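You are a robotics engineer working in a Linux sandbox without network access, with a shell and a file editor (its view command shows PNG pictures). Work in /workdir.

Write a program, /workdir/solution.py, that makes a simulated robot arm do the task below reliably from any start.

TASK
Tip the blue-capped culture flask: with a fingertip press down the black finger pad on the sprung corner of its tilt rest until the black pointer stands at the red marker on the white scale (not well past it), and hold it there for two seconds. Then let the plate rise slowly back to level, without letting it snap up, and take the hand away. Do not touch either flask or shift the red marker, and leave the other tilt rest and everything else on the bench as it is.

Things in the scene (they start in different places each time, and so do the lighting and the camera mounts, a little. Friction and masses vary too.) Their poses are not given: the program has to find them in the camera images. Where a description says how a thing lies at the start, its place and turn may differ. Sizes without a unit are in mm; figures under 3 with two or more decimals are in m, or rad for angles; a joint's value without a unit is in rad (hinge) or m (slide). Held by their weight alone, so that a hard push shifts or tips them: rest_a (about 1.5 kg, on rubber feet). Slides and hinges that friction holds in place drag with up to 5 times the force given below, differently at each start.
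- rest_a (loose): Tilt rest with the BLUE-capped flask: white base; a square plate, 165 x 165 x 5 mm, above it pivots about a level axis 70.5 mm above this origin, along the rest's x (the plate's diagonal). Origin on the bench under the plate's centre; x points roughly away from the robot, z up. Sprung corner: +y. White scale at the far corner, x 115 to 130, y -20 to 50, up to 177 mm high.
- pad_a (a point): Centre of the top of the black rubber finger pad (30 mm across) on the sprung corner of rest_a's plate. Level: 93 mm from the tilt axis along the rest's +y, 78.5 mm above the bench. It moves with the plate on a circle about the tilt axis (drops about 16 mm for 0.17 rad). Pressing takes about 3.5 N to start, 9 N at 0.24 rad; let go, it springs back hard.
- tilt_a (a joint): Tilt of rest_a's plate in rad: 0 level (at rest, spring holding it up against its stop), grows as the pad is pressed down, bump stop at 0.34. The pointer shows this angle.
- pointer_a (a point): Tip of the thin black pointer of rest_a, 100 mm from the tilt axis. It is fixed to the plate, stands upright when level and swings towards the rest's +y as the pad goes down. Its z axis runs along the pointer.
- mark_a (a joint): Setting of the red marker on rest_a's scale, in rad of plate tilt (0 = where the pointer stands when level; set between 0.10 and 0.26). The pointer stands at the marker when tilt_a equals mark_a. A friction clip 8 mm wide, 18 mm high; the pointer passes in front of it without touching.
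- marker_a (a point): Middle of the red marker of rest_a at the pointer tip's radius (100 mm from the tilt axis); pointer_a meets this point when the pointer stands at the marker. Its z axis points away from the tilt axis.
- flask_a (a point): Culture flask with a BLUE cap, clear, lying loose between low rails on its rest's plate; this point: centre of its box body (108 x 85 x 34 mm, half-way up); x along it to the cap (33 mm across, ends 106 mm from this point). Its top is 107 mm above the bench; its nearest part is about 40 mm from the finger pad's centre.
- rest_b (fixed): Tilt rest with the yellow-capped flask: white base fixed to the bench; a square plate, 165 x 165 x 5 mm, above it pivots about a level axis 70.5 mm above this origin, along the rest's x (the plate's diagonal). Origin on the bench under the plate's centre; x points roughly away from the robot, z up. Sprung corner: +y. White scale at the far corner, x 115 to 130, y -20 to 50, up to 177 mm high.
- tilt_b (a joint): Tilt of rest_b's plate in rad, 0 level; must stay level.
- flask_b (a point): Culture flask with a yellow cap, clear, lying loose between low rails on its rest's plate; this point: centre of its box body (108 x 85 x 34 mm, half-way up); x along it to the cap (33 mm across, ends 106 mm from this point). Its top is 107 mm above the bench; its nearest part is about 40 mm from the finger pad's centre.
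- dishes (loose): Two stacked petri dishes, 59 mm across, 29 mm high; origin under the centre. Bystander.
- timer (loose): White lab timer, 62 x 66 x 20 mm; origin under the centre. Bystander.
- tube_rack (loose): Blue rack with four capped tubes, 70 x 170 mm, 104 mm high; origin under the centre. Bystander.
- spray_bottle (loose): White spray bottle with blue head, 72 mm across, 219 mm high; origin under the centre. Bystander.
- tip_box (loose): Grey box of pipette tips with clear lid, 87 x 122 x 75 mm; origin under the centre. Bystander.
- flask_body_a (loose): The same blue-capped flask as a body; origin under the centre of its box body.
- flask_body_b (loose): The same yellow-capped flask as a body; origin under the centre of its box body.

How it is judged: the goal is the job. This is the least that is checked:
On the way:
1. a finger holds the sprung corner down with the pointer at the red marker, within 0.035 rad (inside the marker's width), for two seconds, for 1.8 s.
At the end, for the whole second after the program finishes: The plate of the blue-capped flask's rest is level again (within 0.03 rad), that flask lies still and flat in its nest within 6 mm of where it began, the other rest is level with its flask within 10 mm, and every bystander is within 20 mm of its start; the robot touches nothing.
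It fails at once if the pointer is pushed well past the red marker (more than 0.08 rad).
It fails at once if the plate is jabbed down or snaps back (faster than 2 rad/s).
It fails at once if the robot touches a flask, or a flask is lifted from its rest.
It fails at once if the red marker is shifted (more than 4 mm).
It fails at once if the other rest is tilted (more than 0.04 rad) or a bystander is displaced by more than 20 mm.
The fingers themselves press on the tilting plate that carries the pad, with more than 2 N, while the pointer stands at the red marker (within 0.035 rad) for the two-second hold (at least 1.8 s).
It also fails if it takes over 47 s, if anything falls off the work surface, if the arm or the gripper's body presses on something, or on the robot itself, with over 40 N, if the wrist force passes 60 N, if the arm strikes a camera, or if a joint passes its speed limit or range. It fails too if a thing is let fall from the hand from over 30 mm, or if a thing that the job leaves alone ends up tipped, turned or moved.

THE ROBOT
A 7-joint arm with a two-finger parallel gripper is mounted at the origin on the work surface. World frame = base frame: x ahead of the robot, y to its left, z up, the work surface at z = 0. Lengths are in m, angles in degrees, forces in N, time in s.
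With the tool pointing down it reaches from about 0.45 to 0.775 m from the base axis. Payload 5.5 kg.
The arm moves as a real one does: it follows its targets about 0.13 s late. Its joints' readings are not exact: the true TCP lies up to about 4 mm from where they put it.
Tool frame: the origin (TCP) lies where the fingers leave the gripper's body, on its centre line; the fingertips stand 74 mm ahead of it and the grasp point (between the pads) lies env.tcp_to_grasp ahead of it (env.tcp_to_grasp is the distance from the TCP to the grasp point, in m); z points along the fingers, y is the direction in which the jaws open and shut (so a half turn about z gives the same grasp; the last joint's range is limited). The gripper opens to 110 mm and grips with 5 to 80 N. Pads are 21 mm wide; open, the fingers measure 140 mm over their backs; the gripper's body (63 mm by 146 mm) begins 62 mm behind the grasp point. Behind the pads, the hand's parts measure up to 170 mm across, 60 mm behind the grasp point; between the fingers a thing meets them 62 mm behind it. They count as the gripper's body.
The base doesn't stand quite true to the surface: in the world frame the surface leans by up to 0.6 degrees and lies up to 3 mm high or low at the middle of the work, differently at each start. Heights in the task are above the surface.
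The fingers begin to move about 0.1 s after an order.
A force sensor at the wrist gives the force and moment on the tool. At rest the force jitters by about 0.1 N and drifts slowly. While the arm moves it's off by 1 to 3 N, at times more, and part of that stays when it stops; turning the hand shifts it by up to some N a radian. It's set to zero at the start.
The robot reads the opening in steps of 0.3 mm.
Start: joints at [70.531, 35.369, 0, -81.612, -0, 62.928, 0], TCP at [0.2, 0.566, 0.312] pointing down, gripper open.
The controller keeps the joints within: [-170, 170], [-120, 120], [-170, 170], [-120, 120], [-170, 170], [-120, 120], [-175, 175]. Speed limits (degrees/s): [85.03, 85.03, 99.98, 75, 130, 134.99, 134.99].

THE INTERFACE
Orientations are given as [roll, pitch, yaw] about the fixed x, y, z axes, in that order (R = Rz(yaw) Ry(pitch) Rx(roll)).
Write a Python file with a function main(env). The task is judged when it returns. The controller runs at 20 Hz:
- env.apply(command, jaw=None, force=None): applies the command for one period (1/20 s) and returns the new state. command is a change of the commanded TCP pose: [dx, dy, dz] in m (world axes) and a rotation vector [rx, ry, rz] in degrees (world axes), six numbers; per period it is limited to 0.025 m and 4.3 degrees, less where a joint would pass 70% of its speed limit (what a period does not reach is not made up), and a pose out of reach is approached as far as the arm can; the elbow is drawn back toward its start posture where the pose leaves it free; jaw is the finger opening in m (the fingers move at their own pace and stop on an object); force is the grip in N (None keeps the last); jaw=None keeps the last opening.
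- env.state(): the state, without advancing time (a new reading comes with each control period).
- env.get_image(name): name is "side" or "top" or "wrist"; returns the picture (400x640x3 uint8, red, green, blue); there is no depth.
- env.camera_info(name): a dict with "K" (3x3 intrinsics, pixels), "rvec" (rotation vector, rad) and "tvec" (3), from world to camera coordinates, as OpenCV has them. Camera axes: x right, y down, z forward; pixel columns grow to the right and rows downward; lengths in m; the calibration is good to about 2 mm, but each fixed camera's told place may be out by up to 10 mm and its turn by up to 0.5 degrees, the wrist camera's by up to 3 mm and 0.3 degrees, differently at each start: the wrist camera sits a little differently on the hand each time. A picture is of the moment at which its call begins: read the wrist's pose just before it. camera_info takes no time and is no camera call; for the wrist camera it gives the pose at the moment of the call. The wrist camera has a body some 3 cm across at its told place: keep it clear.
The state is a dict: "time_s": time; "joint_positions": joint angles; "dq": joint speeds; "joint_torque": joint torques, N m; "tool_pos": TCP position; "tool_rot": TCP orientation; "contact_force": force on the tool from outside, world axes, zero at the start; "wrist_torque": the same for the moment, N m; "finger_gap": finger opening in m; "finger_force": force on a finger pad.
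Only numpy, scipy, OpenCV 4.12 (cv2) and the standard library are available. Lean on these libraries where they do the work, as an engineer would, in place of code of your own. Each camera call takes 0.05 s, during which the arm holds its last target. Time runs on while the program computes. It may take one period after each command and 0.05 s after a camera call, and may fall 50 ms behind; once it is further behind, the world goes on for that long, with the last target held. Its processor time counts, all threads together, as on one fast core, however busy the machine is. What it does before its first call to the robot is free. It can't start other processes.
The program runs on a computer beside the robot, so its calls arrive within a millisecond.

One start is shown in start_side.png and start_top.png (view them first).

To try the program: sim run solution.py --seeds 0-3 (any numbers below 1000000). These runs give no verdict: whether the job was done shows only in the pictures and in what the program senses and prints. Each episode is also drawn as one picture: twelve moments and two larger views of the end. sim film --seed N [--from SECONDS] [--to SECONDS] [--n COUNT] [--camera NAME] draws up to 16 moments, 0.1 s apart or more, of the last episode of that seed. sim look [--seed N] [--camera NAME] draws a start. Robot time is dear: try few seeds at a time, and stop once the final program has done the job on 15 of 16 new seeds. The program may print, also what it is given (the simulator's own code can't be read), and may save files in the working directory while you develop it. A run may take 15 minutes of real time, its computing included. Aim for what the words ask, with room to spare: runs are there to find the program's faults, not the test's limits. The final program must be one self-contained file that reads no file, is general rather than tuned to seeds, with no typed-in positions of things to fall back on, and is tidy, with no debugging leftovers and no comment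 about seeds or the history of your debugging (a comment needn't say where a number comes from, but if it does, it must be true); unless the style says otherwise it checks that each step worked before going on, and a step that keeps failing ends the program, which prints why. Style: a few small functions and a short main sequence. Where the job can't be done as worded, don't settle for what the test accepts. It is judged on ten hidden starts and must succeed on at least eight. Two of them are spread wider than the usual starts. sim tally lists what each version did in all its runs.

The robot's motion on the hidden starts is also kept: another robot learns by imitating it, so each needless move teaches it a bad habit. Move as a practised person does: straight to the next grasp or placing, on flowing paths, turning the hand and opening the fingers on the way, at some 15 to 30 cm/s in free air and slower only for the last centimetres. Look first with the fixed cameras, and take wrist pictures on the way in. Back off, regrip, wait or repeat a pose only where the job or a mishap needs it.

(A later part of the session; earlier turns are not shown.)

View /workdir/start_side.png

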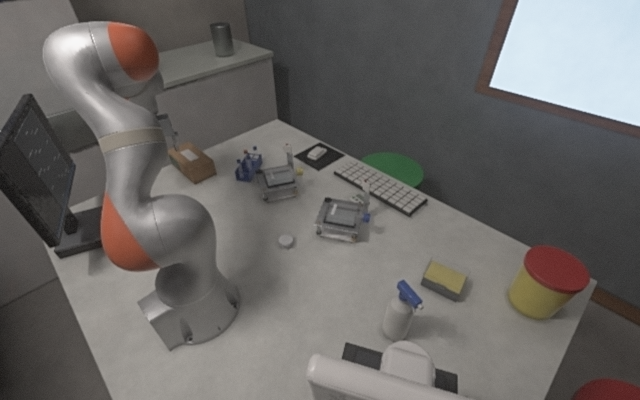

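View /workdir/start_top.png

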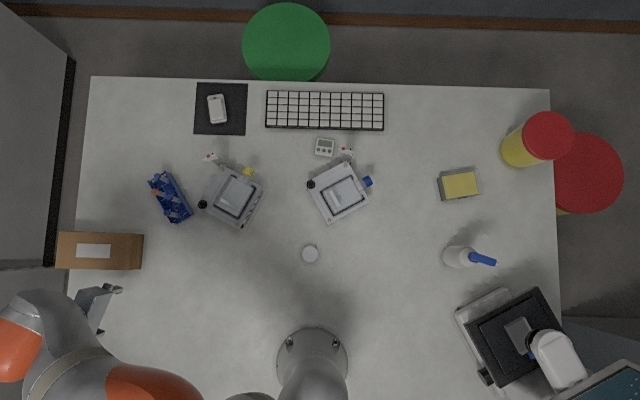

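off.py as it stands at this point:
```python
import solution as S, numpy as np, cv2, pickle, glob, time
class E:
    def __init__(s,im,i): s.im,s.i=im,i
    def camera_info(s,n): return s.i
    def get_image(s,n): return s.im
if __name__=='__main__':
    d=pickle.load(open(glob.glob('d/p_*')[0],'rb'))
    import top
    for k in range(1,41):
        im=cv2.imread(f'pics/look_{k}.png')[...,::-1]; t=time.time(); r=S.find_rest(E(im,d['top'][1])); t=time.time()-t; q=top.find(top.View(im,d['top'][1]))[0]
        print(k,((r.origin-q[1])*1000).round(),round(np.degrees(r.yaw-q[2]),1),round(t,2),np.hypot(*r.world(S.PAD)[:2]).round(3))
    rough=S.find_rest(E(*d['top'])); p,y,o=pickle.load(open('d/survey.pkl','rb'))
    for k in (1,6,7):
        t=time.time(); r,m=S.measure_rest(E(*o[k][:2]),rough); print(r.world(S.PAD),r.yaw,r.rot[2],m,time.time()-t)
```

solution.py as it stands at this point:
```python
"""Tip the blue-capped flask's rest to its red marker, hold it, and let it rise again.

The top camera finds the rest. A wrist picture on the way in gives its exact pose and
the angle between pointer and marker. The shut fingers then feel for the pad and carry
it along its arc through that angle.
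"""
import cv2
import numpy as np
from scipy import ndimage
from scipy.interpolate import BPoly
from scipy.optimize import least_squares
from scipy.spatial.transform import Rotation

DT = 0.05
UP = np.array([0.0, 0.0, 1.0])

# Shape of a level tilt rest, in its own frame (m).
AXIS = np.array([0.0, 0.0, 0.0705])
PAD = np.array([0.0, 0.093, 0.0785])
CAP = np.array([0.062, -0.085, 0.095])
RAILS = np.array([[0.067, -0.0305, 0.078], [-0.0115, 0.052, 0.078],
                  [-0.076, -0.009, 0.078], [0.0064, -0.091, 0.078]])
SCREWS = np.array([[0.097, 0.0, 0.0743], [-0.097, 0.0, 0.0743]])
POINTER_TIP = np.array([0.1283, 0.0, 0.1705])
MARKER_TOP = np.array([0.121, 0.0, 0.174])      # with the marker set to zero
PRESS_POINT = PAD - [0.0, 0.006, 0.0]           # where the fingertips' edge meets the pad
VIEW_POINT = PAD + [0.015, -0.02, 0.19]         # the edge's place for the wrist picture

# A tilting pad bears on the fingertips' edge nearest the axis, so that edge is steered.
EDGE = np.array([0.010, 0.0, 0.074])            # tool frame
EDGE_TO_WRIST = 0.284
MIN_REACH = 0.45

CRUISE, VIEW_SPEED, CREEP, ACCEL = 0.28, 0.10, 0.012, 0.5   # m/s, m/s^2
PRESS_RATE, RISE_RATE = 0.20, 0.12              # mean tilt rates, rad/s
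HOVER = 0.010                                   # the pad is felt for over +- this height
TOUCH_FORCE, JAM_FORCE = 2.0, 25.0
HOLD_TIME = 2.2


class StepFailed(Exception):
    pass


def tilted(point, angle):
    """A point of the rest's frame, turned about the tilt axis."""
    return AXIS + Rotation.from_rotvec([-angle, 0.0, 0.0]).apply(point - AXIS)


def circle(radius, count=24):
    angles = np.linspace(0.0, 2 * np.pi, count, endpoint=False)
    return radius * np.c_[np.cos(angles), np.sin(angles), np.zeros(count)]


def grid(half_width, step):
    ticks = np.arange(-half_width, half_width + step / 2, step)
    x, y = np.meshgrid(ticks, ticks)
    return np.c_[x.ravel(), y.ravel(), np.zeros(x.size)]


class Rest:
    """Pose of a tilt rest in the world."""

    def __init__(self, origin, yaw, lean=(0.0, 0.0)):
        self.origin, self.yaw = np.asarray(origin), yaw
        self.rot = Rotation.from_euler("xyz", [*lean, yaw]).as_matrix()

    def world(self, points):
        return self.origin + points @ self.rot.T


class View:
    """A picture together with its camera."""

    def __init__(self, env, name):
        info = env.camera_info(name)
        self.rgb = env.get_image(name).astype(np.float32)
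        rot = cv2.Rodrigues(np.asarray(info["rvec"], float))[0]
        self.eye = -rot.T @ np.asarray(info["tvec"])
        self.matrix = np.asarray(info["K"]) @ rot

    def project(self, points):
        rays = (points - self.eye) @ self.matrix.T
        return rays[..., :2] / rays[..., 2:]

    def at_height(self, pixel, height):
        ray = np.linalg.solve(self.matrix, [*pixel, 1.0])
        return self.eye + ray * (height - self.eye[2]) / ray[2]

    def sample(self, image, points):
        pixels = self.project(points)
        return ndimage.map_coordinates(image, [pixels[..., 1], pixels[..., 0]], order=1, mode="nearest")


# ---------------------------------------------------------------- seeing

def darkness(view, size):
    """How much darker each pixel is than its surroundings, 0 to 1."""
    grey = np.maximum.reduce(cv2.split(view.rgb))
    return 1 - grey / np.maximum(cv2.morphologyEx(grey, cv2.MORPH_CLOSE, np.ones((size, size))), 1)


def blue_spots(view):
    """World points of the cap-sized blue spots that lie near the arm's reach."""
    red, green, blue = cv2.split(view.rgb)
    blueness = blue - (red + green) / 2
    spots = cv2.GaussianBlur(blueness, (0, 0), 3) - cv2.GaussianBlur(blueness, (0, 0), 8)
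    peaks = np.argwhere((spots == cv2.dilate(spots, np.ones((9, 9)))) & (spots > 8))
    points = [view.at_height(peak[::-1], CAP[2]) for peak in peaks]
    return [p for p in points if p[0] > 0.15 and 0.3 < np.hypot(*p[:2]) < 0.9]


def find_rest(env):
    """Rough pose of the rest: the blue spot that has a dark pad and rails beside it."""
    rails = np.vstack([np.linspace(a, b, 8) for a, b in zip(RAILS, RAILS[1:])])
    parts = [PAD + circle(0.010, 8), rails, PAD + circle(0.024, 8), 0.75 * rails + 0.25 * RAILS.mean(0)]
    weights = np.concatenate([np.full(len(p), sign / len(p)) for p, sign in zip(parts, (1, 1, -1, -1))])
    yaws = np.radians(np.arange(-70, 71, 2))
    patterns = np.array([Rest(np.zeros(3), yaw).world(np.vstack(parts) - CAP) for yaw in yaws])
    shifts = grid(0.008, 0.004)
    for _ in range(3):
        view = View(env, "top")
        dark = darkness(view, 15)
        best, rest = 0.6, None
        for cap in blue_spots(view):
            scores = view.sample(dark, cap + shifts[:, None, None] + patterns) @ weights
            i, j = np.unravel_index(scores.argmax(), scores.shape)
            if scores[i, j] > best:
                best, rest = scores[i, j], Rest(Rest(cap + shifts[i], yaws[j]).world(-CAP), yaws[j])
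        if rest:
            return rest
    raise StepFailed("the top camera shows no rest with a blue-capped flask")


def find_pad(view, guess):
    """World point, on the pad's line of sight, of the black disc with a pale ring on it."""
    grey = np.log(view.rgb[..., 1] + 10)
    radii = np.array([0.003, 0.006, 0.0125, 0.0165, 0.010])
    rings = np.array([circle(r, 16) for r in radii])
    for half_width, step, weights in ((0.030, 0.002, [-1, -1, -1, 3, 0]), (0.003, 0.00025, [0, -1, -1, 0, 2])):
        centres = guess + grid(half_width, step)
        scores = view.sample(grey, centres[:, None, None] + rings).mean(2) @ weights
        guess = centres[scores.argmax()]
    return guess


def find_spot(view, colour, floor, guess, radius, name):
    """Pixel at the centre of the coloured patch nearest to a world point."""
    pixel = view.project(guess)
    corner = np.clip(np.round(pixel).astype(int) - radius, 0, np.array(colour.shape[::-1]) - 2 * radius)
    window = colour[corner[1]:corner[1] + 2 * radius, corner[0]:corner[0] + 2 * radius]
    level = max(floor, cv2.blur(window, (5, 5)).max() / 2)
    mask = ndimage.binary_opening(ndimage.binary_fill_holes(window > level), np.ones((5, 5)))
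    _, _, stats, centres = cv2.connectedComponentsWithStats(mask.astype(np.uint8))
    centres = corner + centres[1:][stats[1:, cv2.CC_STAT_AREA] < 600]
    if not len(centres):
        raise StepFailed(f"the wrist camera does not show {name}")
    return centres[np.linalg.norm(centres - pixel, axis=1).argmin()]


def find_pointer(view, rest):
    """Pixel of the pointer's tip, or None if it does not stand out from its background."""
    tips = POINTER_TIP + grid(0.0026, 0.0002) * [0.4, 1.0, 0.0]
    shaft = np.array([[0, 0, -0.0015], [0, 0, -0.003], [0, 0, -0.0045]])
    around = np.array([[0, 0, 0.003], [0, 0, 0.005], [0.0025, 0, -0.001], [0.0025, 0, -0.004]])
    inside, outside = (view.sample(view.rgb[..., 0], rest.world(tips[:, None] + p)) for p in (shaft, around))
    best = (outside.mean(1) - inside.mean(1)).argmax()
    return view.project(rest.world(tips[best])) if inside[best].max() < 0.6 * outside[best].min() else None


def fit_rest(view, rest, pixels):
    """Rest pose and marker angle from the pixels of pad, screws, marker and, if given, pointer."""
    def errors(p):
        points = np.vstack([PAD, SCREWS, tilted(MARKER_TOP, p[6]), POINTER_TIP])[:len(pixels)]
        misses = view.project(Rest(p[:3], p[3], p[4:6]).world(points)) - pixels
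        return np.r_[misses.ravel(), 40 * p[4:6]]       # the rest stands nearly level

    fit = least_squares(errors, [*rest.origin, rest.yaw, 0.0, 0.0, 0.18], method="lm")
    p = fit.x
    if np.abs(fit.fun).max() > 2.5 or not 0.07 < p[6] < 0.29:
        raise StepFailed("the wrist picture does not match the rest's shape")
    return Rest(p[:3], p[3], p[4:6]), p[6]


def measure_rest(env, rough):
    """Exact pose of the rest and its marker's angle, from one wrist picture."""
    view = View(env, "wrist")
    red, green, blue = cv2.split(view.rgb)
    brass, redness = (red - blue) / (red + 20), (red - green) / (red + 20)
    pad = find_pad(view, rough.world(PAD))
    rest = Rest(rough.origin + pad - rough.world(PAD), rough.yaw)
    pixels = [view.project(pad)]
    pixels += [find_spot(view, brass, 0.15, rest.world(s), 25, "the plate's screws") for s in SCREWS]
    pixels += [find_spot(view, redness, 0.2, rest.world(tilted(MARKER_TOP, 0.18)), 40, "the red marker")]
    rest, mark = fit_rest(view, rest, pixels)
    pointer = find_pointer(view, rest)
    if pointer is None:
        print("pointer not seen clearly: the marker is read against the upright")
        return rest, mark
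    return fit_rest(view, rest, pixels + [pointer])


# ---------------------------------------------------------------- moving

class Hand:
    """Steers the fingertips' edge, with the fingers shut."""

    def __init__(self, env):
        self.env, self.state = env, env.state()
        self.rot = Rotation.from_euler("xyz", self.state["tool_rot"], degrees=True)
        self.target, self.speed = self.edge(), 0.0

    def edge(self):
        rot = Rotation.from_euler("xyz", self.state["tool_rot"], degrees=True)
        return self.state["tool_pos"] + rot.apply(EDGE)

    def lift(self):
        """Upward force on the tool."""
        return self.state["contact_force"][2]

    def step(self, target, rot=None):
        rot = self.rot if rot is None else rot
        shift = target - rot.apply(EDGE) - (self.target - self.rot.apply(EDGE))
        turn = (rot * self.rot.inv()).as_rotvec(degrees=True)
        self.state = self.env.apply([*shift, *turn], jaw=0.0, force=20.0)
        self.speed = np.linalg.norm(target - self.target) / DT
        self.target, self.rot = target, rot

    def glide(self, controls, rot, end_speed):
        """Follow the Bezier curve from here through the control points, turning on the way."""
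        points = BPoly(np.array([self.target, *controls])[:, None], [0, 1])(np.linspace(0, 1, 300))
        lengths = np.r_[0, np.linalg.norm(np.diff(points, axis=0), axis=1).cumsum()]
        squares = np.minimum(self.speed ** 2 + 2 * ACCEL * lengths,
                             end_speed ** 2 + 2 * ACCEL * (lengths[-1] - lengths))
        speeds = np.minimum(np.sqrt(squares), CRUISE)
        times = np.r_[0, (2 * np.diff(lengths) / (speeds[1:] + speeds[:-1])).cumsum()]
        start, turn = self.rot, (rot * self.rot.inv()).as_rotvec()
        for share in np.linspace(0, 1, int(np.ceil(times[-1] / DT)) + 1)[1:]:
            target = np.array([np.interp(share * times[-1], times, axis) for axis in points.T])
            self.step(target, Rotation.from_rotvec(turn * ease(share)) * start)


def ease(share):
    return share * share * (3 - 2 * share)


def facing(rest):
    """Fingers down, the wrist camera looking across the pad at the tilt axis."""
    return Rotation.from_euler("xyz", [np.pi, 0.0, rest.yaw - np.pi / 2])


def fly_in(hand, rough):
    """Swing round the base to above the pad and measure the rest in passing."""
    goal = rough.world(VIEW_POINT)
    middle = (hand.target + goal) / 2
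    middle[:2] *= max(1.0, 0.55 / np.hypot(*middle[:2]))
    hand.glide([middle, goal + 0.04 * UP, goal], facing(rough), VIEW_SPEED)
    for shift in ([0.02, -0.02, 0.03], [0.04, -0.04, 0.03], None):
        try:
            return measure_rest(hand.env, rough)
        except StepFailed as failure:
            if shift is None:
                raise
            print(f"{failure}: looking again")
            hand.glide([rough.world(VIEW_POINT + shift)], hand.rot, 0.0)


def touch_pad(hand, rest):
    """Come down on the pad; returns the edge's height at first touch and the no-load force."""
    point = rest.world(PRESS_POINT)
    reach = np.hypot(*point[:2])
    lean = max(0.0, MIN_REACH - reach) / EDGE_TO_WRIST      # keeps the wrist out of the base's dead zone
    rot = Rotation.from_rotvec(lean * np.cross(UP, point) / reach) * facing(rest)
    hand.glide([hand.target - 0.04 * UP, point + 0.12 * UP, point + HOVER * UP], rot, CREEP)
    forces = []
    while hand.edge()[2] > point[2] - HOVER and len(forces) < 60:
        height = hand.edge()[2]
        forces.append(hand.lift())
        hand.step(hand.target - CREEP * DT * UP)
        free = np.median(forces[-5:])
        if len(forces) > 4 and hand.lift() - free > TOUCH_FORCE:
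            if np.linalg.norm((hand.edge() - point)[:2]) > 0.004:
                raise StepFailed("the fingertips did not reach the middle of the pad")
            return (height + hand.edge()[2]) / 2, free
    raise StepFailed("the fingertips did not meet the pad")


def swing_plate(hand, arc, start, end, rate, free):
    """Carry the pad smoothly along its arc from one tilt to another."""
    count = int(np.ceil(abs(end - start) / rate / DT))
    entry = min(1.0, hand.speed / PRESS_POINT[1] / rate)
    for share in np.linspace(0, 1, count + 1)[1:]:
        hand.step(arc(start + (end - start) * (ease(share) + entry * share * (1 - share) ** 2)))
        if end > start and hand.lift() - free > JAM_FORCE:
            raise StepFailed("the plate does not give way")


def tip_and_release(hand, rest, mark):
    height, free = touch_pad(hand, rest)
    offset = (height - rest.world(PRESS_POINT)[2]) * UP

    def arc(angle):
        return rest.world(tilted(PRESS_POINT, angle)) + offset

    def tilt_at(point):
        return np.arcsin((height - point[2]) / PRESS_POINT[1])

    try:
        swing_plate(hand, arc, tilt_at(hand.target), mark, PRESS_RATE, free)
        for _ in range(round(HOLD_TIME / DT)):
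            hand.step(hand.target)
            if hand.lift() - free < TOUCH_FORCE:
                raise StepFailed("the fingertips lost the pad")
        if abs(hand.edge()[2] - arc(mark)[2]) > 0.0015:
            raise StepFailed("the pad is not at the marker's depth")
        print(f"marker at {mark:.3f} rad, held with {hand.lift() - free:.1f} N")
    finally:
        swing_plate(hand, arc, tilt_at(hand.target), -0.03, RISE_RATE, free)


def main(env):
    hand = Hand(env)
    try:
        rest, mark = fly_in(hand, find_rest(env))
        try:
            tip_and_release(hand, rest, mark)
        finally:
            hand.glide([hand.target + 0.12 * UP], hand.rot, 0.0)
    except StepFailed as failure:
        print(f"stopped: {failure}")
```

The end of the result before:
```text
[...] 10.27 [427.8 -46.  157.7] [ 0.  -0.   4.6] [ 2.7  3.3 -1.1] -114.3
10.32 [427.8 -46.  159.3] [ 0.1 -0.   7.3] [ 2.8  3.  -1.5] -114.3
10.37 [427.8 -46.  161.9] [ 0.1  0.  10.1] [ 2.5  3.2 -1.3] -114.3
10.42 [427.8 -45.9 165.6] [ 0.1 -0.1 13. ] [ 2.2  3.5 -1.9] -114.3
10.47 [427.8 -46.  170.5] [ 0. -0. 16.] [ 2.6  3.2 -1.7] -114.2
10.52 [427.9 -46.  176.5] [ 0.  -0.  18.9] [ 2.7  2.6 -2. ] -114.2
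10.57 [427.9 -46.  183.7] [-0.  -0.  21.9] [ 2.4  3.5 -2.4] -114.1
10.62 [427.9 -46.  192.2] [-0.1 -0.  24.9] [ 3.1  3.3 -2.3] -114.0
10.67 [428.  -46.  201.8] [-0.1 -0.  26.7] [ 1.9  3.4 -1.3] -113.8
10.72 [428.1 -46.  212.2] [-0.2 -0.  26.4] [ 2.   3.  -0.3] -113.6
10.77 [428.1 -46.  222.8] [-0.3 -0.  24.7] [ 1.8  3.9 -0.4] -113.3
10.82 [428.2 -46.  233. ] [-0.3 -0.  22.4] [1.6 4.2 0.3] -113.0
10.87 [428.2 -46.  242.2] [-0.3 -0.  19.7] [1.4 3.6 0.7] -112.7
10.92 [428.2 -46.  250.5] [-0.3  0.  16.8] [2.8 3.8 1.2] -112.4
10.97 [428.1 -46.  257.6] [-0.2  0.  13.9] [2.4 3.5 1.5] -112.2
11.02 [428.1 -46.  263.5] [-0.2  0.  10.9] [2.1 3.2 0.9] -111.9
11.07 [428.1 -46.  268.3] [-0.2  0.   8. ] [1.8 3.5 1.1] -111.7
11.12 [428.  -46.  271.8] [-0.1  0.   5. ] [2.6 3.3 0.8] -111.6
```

```bash
cd /workdir; cat > an.py <<'E'
import pickle,glob,sys,numpy as np,cv2
import solution as S
from off import E
from scipy.optimize import least_squares
from scipy import ndimage
def capc(v,p):
    c=v.project(p); b=v.rgb[...,2]-v.rgb[...,:2].mean(2); b=b/(v.rgb.mean(2)*0+1)
    Y,X=np.mgrid[:400,:640]
    for _ in range(4):
        r=np.hypot(X-c[0],Y-c[1]); bg=np.median(b[(r>9)&(r<13)]); pk=np.percentile(b[r<9],93)-bg
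        w=np.clip((b-bg)/pk-.25,0,.5)*(r<9); c=np.array([(w*X).sum(),(w*Y).sum()])/w.sum()
    return c,w.sum()*2
tiles=[]
for f in sorted(glob.glob('d/r_*'))[int(sys.argv[1]):]:
    log,pics=pickle.load(open(f,'rb'))
    g=lambda t,n:[p for p in pics if p[0]==t and p[1]==n]
    def V(t,n):
        ps=g(t,n); return S.View(E(np.mean([p[2] for p in ps],0),ps[0][3]),n)
    rough=S.find_rest(E(*g('own','top')[-1][2:4])); w=g('own','wrist')[-1]
    fits=[]; F=S.fit_rest
    def spy(v,r,p): o=F(v,r,p); fits.append((o,p,v)); return o
    S.fit_rest=spy; rest,mark=S.measure_rest(E(*w[2:4]),rough); S.fit_rest=F
    v=fits[-1][2]; pix=np.array(fits[-1][1])
    res=np.abs(v.project(rest.world(np.vstack([S.PAD,S.SCREWS,S.tilted(S.MARKER_TOP,mark),S.POINTER_TIP])[:len(pix)]))-pix).max()
    a,b,c=V('pre','side'),V('hold','side'),V('post','side')
    (c0,a0),(c1,a1),(c2,a2)=capc(a,rest.world(S.CAP)),capc(b,rest.world(S.tilted(S.CAP,mark))),capc(c,rest.world(S.CAP))
    th=lambda d:least_squares(lambda t:a.project(rest.world(S.tilted(S.CAP,t[0])))-a.project(rest.world(S.CAP))-d,[.1]).x[0]
    s='%s mark %.3f (no ptr %.3f) res %.1f | side tilt %.3f (area %d/%d) end %.3f'%(f[-8:-4],mark,fits[0][0][1],res,th(c1-c0),a0,a1,th(c2-c0))
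    def crop(v,p,r=40):
        return cv2.resize(cv2.getRectSubPix(v.rgb,(2*r,2*r),tuple(map(float,np.round(p)))),(320,320),interpolation=cv2.INTER_CUBIC)
    m=np.round(pix[3]); t1=crop(v,m)
    for p in pix[3:]: cv2.circle(t1,tuple(((p-m)*4+159.5).round().astype(int)),2,(0,255,0),-1)
    row=[cv2.resize(w[2],(512,320)),t1,cv2.resize(g('hold','wrist')[0][2],(512,320))]
    if g('ref','wrist'):
        r=V('ref','wrist'); R,G,B=cv2.split(r.rgb)
        mp=S.find_spot(r,(R-G)/(R+20),.2,rest.world(S.tilted(S.MARKER_TOP,mark)),40,'m')
        loc=lambda px,z:(r.at_height(px,rest.world(np.array([.125,0,z]))[2])-rest.origin)@rest.rot
        M=loc(mp,.1735); t2=crop(r,mp)
        # rectified, 0.125 mm per pixel, marker centre at the middle
        gy,gx=np.mgrid[-160:160,-160:160]*.0002
        P=np.stack([M[0]+gx,M[1]-gy,0*gx+.1705],-1); t2=np.stack([r.sample(ch,rest.world(P)) for ch in (R,G,B)],-1)
        y0=int(round(160+.1035*np.sin(mark)/.0002)); cv2.line(t2,(215,y0),(260,y0),(0,255,0),1)
        row.append(t2); s+=' | ref marker x %.1f y %.1f cam y %.1f'%(M[0]*1e3,M[1]*1e3,((r.eye-rest.origin)@rest.rot)[1]*1e3)
    else: row.append(t1*0)
    print(s,'| lean',(rest.rot[2,:2]).round(3),'top err',((rest.world(S.PAD)-rough.world(S.PAD))*1e3).round(),'r %.3f'%np.hypot(*rest.world(S.PAD)[:2]))
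    tiles.append(np.hstack(row).clip(0,255).astype(np.uint8))
cv2.imwrite('d/m.png',np.vstack(tiles)[...,::-1])
E
python3 an.py 0
```

View /workdir/d/m.png

```text
2212 mark 0.131 (no ptr 0.129) res 0.3 | side tilt 0.107 (area 68/73) end -0.000 | ref marker x 123.1 y 13.8 cam y 9.2 | lean [-0.01   0.006] top err [-12.  -2.   7.] r 0.671
2394 mark 0.179 (no ptr 0.173) res 0.2 | side tilt 0.163 (area 75/71) end -0.016 | ref marker x 122.5 y 17.9 cam y 9.3 | lean [-0.005  0.007] top err [  9. -13.   3.] r 0.427
```

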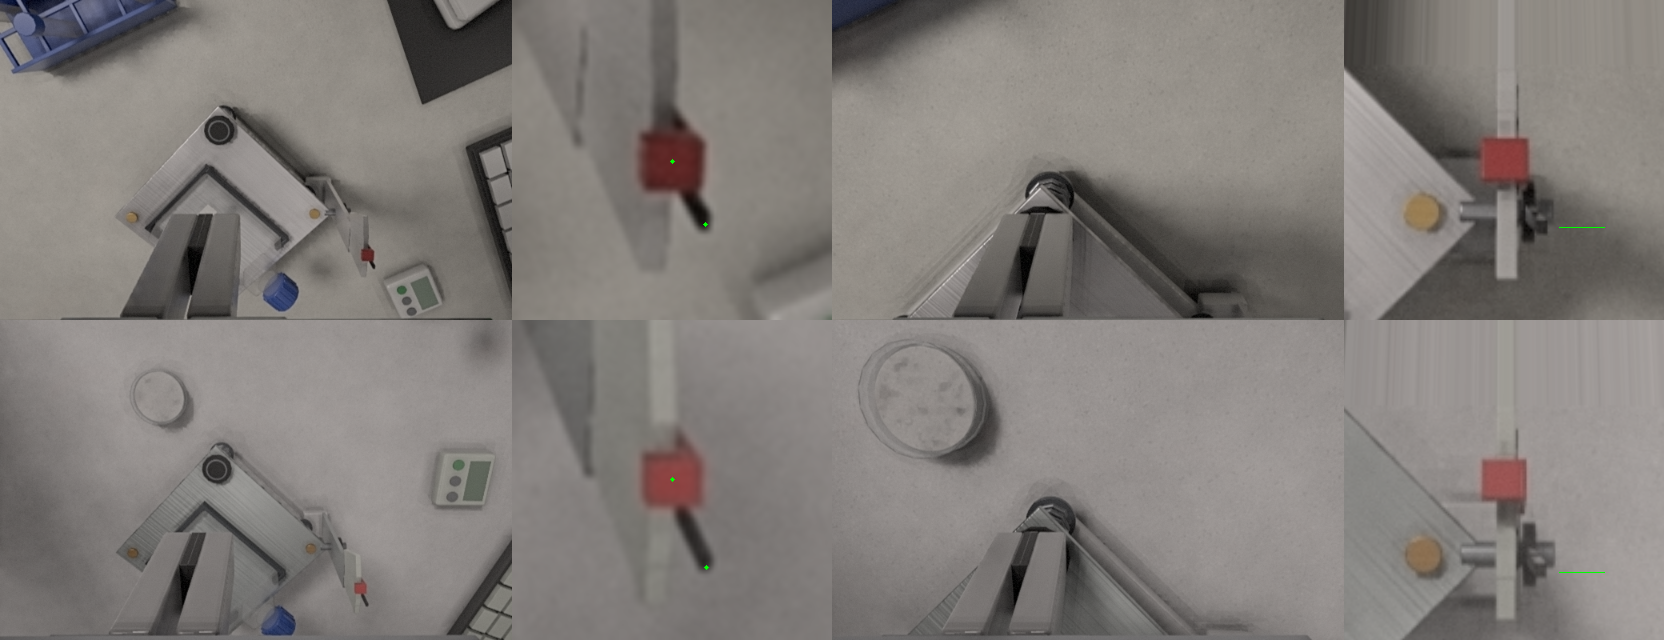

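```bash
cd /workdir; python3 - <<'E'
s=open('wrap.txt').read()
s=s.replace("def main(env):","""_t=tip_and_release
def tip_and_release(h,r,m):
    _t(h,r,m)
    for _ in range(6): h.env.e.apply([0]*6)
    for _ in range(2): h.env.get_image('wrist','level')
def main(env):""").replace("-.078,.23","-.047,.25")
open('wrap.txt','w').write(s)
s=open('an.py').read()
s=s.replace("    def crop(","""    if g('level','wrist'):
        L,H=V('level','wrist'),V('hold','wrist')
        hs=g('hold','wrist')[0][4]
        # plate: bands along both edges and the corner, away from the fingers
        t=np.r_[np.arange(0,.008,.0004),np.arange(.035,.085,.0005)]; n=np.arange(-.0006,.006,.0002); T,N=np.meshgrid(t,n); P=[]
        for sg in (1,-1): P.append(np.c_[(sg*(T-N)*.7071).ravel(),(.1167-(T+N)*.7071).ravel(),np.full(T.size,.073)])
        P=np.vstack(P); uv=L.project(rest.world(P)); ok=(uv[:,1]<385)&~((uv[:,1]>255)&(uv[:,0]<315)&(uv[:,0]>200-(uv[:,1]-267)*.55)); P=P[ok]
        gl,gh=[cv2.GaussianBlur(x.rgb.mean(2),(0,0),.7) for x in (L,H)]
        gl,gh=[x-cv2.GaussianBlur(x,(0,0),4) for x in (gl,gh)]
        ref=L.sample(gl,rest.world(P)); ts=np.arange(.03,.33,.001)
        cc=[np.corrcoef(ref,H.sample(gh,rest.world(S.tilted(P,x))))[0,1] for x in ts]
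        s+=' | WRIST tilt %.3f (cc %.2f) err %+.3f'%(ts[np.argmax(cc)],max(cc),ts[np.argmax(cc)]-mark)
        cv2.imwrite('d/lh_%s.png'%f[-8:-4],cv2.resize(np.hstack([L.rgb[180:,120:520],H.rgb[180:,120:520]]),None,fx=2,fy=2,interpolation=cv2.INTER_CUBIC)[...,::-1])
    def crop(""")
open('an.py','w').write(s)
E
cat solution.py wrap.txt > dev.py; sim run dev.py --seeds 2-5; python3 an.py 2; python3 -c "
import cv2,glob,numpy as np
cv2.imwrite('d/z.png',np.vstack([cv2.imread(f) for f in sorted(glob.glob('d/lh_*'))]))"
```

View /workdir/d/m.png

View /workdir/d/z.png

```text
seed 2: ran (14.46 s, 0.06 s of it while the program computed)
  peaks (forces smoothed over 0.04 s; joint_speed as a share of its limit): {'wrist_N': 9.36, 'joint_speed': 0.32}
  printed:
    marker at 0.201 rad, held with 9.2 N
    1799222823544
seed 3: ran (16.42 s, 0.07 s of it while the program computed)
  peaks (forces smoothed over 0.04 s; joint_speed as a share of its limit): {'wrist_N': 10.2, 'joint_speed': 0.61}
  printed:
    marker at 0.255 rad, held with 9.9 N
    1799222823832
seed 4: ran (13.77 s, 0.07 s of it while the program computed)
  peaks (forces smoothed over 0.04 s; joint_speed as a share of its limit): {'wrist_N': 7.78, 'joint_speed': 0.32}
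  printed:
    marker at 0.154 rad, held with 7.7 N
    1799222823180
seed 5: ran (15.61 s, 0.06 s of it while the program computed)
  peaks (forces smoothed over 0.04 s; joint_speed as a share of its limit): {'wrist_N': 9.47, 'joint_speed': 0.43}
  printed:
    marker at 0.233 rad, held with 9.0 N
    1799222823666
seed 2 drawn, picture: /workdir/pics/film_9_2.png
seed 3 drawn, picture: /workdir/pics/film_9_3.png
seed 4 drawn, picture: /workdir/pics/film_9_4.png
seed 5 drawn, picture: /workdir/pics/film_9_5.png
4 run
3180 mark 0.154 (no ptr 0.165) res 0.4 | side tilt 0.133 (area 67/66) end 0.002 | WRIST tilt 0.148 (cc 0.69) err -0.006 | ref marker x 122.3 y 16.4 cam y 38.7 | lean [-0.011 -0.005] top err [6. 2. 1.] r 0.650
3544 mark 0.201 (no ptr 0.194) res 0.2 | side tilt 0.186 (area 71/73) end -0.009 | WRIST tilt 0.195 (cc 0.60) err -0.006 | ref marker x 122.6 y 21.8 cam y 40.7 | lean [-0.002  0.01 ] top err [-6. -2.  0.] r 0.507
3666 mark 0.233 (no ptr 0.225) res 0.2 | side tilt 0.185 (area 71/77) end -0.025 | WRIST tilt 0.218 (cc 0.33) err -0.015 | ref marker x 122.6 y 24.7 cam y 41.0 | lean [-0.001  0.012] top err [ 4.  3. -2.] r 0.468
3832 mark 0.255 (no ptr 0.248) res 0.2 | side tilt 0.229 (area 79/78) end 0.009 | WRIST tilt 0.241 (cc 0.76) err -0.014 | ref marker x 121.6 y 26.9 cam y 40.2 | lean [0.006 0.006] top err [ 0. 13. -1.] r 0.478
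[ WARN:0@0.512] global loadsave.cpp:1063 imwrite_ Unsupported depth image for selected encoder is fallbacked to CV_8U.
```

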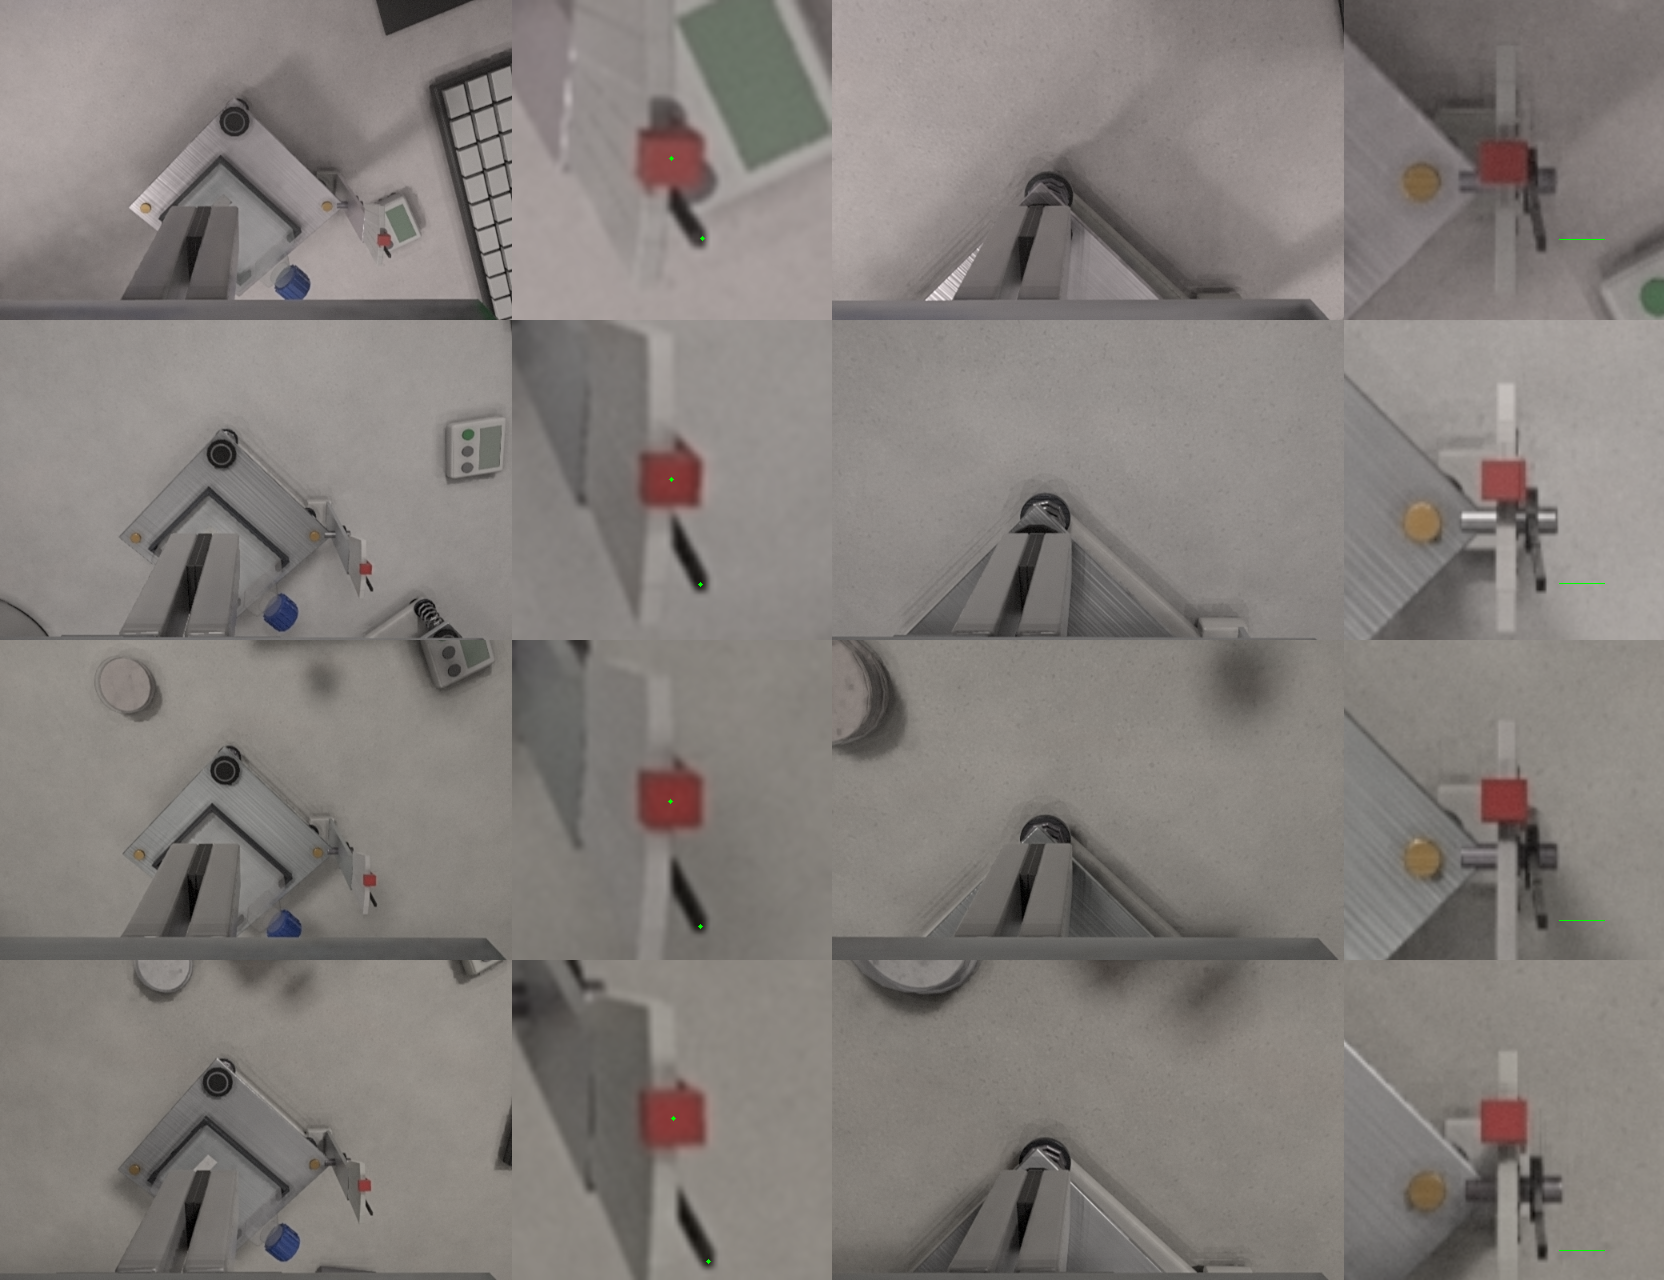

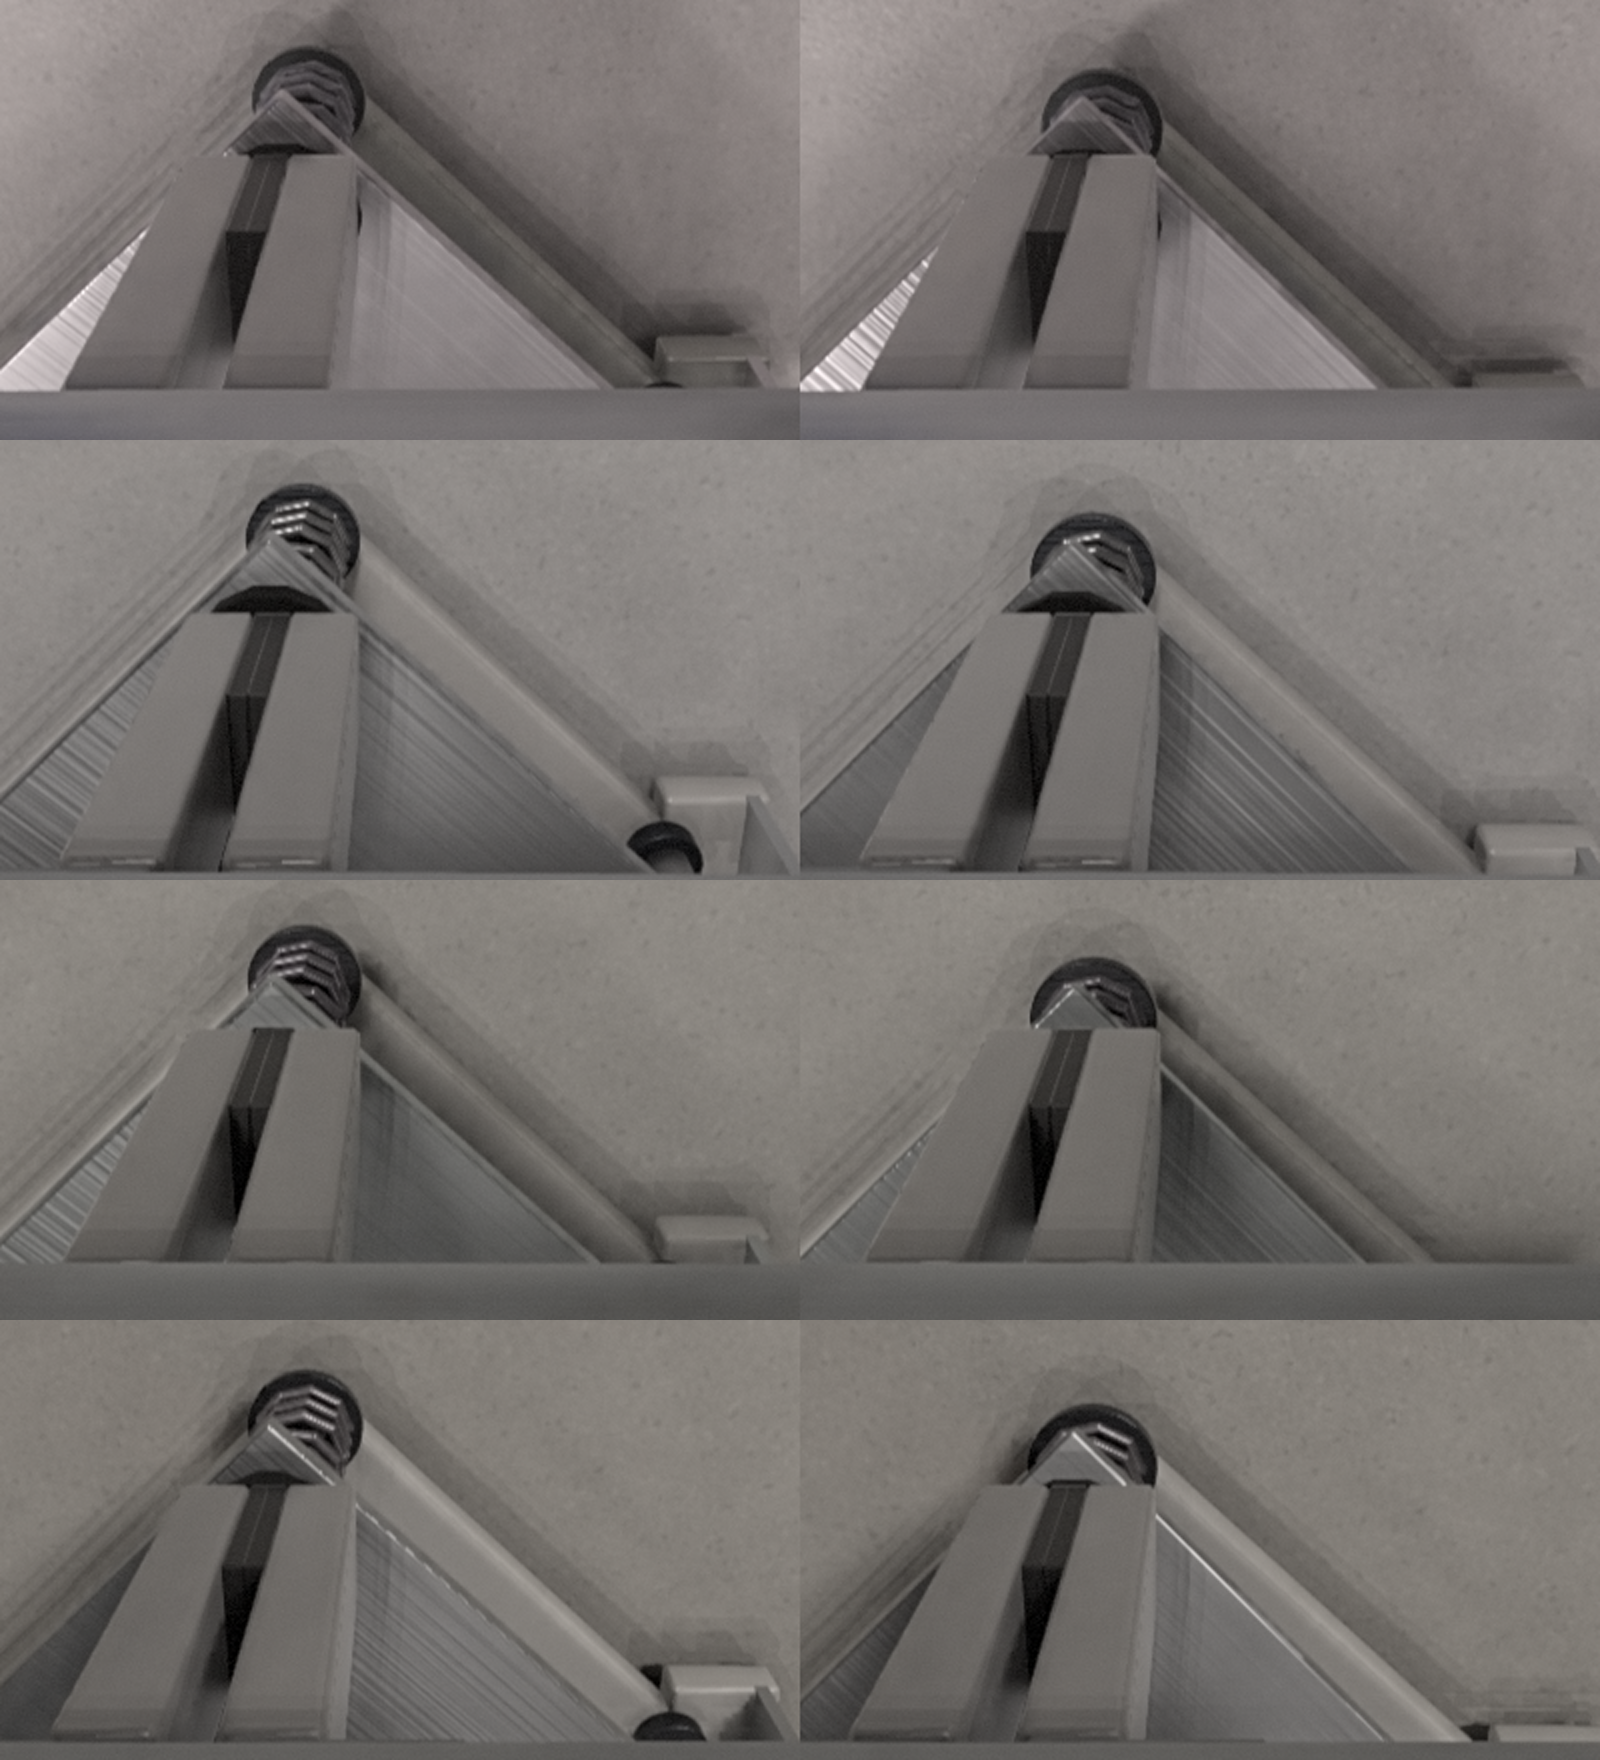

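```bash
cd /workdir; cat > an2.py <<'E'
import pickle,glob,sys,numpy as np,cv2
import solution as S
from off import E
from scipy.optimize import minimize
from scipy.spatial.transform import Rotation as Rot
T=[]
for f in sorted(glob.glob('d/r_*'))[int(sys.argv[1]):]:
    log,pics=pickle.load(open(f,'rb'))
    g=lambda t,n:[p for p in pics if p[0]==t and p[1]==n]
    def V(t,n):
        ps=g(t,n); return S.View(E(np.mean([p[2] for p in ps],0),ps[0][3]),n)
    rough=S.find_rest(E(*g('own','top')[-1][2:4])); rest,mark=S.measure_rest(E(*g('own','wrist')[-1][2:4]),rough)
    r=V('ref','wrist'); R,G,B=cv2.split(r.rgb)
    mp=S.find_spot(r,(R-G)/(R+20),.2,rest.world(S.tilted(S.MARKER_TOP,mark)),40,'m')
    M=(r.at_height(mp,rest.world(S.tilted(S.MARKER_TOP,mark))[2])-rest.origin)@rest.rot
    gy,gx=np.mgrid[-200:200,-200:200]*.00005
    P=np.stack([M[0]+.005+gx,M[1]-.1035*np.sin(mark)-gy,0*gx+.1705],-1); im=r.sample(G,rest.world(P))
    T.append(np.dstack([im]*3)); T[-1][200,300:]=(0,255,0)
    row=im[190:200].mean(0); xs=200+row[200:].argmin(); col=im[:,xs-5:xs+6].mean(1); lo=col[190:210].min(); hi=np.median(col[270:300])
    end=(210+np.argmax(col[210:]>(lo+hi)/2)-200)*.05; w=(row[xs-40:xs+40]<(lo+hi)/2).sum()*.05
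    L,H=V('level','wrist'),V('hold','wrist')
    gl,gh=[cv2.GaussianBlur(x.rgb.mean(2),(0,0),1)-cv2.GaussianBlur(x.rgb.mean(2),(0,0),5) for x in (L,H)]
    Q=rest.world(S.grid(.04,.0005)*[2,.6,0]+[0,.15,0]); a=L.sample(gl,Q)
    sh=[(dy,dz) for dy in np.arange(-1,1.1,.1) for dz in np.arange(-2,2.1,.2)]
    cc=[np.corrcoef(a,H.sample(gh,Q+rest.rot@[0,dy*1e-3,dz*1e-3]))[0,1] for dy,dz in sh]
    st=g('level','wrist')[0][4]; Rt=Rot.from_euler('xyz',st['tool_rot'],degrees=True); c=L.rgb[245:280,272:290].mean((1,2)); v=245.5+np.abs(np.diff(c)).argmax()
    print(f[-8:-4],'mark %.3f pointer end beyond line %.2f width %.2f'%(mark,end,w),'bench shift',np.round(sh[np.argmax(cc)],1),round(max(cc),2),'finger edge',(Rt.inv().apply(L.at_height((280,v),st['tool_pos'][2]-.074)-st['tool_pos'])*1e3).round(1))
cv2.imwrite('d/z.png',np.hstack(T).clip(0,255).astype(np.uint8))
E
python3 an2.py 2
```

View /workdir/d/z.png

```text
3180 mark 0.154 pointer end beyond line 2.25 width 2.10 bench shift [ 0.1 -0.2] 0.9 finger edge [-12.8  -9.7  74. ]
3544 mark 0.201 pointer end beyond line 1.40 width 1.95 bench shift [-0.  -0.2] 0.93 finger edge [-9.4 -9.6 74. ]
3666 mark 0.233 pointer end beyond line 1.65 width 2.25 bench shift [-0.1 -0.2] 0.93 finger edge [-15.4  -9.8  74. ]
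3832 mark 0.255 pointer end beyond line 1.50 width 1.85 bench shift [-0.1 -0.4] 0.9 finger edge [-10.5  -9.7  74. ]
```

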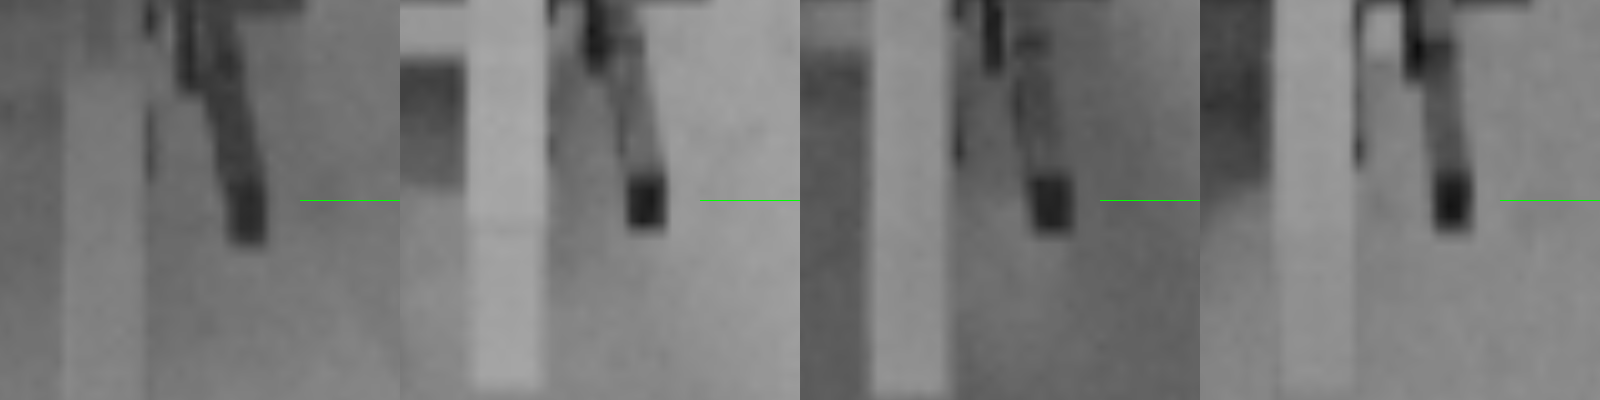

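```bash
cd /workdir; for s in $(seq 100 259); do sim look --seed $s --camera top >/dev/null; done; ls pics | grep -c look; cat > st.py <<'E'
import solution as S, numpy as np, cv2, pickle, glob
from off import E
d=pickle.load(open(glob.glob('d/p_*')[0],'rb')); out=[]
for k in [k for k in range(1,202) if k!=41]:
    im=cv2.imread(f'pics/look_{k}.png')[...,::-1]
    try: a=S.find_rest(E(im,d['top'][1]))
    except S.StepFailed: print(k,'no blue'); continue
    f=im.astype(float); y=f[...,:2].mean(2); im2=np.dstack([f[...,2],f[...,2],y])
    try: b=S.find_rest(E(im2,d['top'][1]))
    except S.StepFailed: print(k,'no yellow'); continue
    P=(b.world(np.array([[.122,y,0] for y in np.linspace(-.02,.05,8)]))-a.origin)@a.rot-[0,.097,0]
    body=np.hypot(np.maximum(abs(P[:,0])-.085,0),np.maximum(abs(P[:,1])-.032,0)).min(); cam=np.hypot(P[:,0]-.024,P[:,1]-.076).min()
    out.append([k,body,cam,np.linalg.norm(a.origin-b.origin),*a.origin[:2],np.degrees(a.yaw),*b.origin[:2],np.degrees(b.yaw),np.hypot(*a.world(S.PAD)[:2])])
o=np.array(out); np.set_printoptions(suppress=True,precision=3,linewidth=150)
print(o.min(0),o.max(0),sep='\n'); print(o[o[:,1].argsort()[:8]]); print(o[o[:,2].argsort()[:5]]);print(o[o[:,-1].argsort()[:4]]);print(o[o[:,-1].argsort()[-3:]]);print(o[o[:,3].argsort()[:3]])
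E
python3 st.py
```

```text
201
[ WARN:0@5.504] global loadsave.cpp:275 findDecoder imread_('pics/look_42.png'): can't open/read file: check file path/integrity
Traceback (most recent call last):
  File "/workdir/st.py", line 5, in <module>
    im=cv2.imread(f'pics/look_{k}.png')[...,::-1]
       ~~~~~~~~~~~~~~~~~~~~~~~~~~~~~~~~^^^^^^^^^^
TypeError: 'NoneType' object is not subscriptable
```

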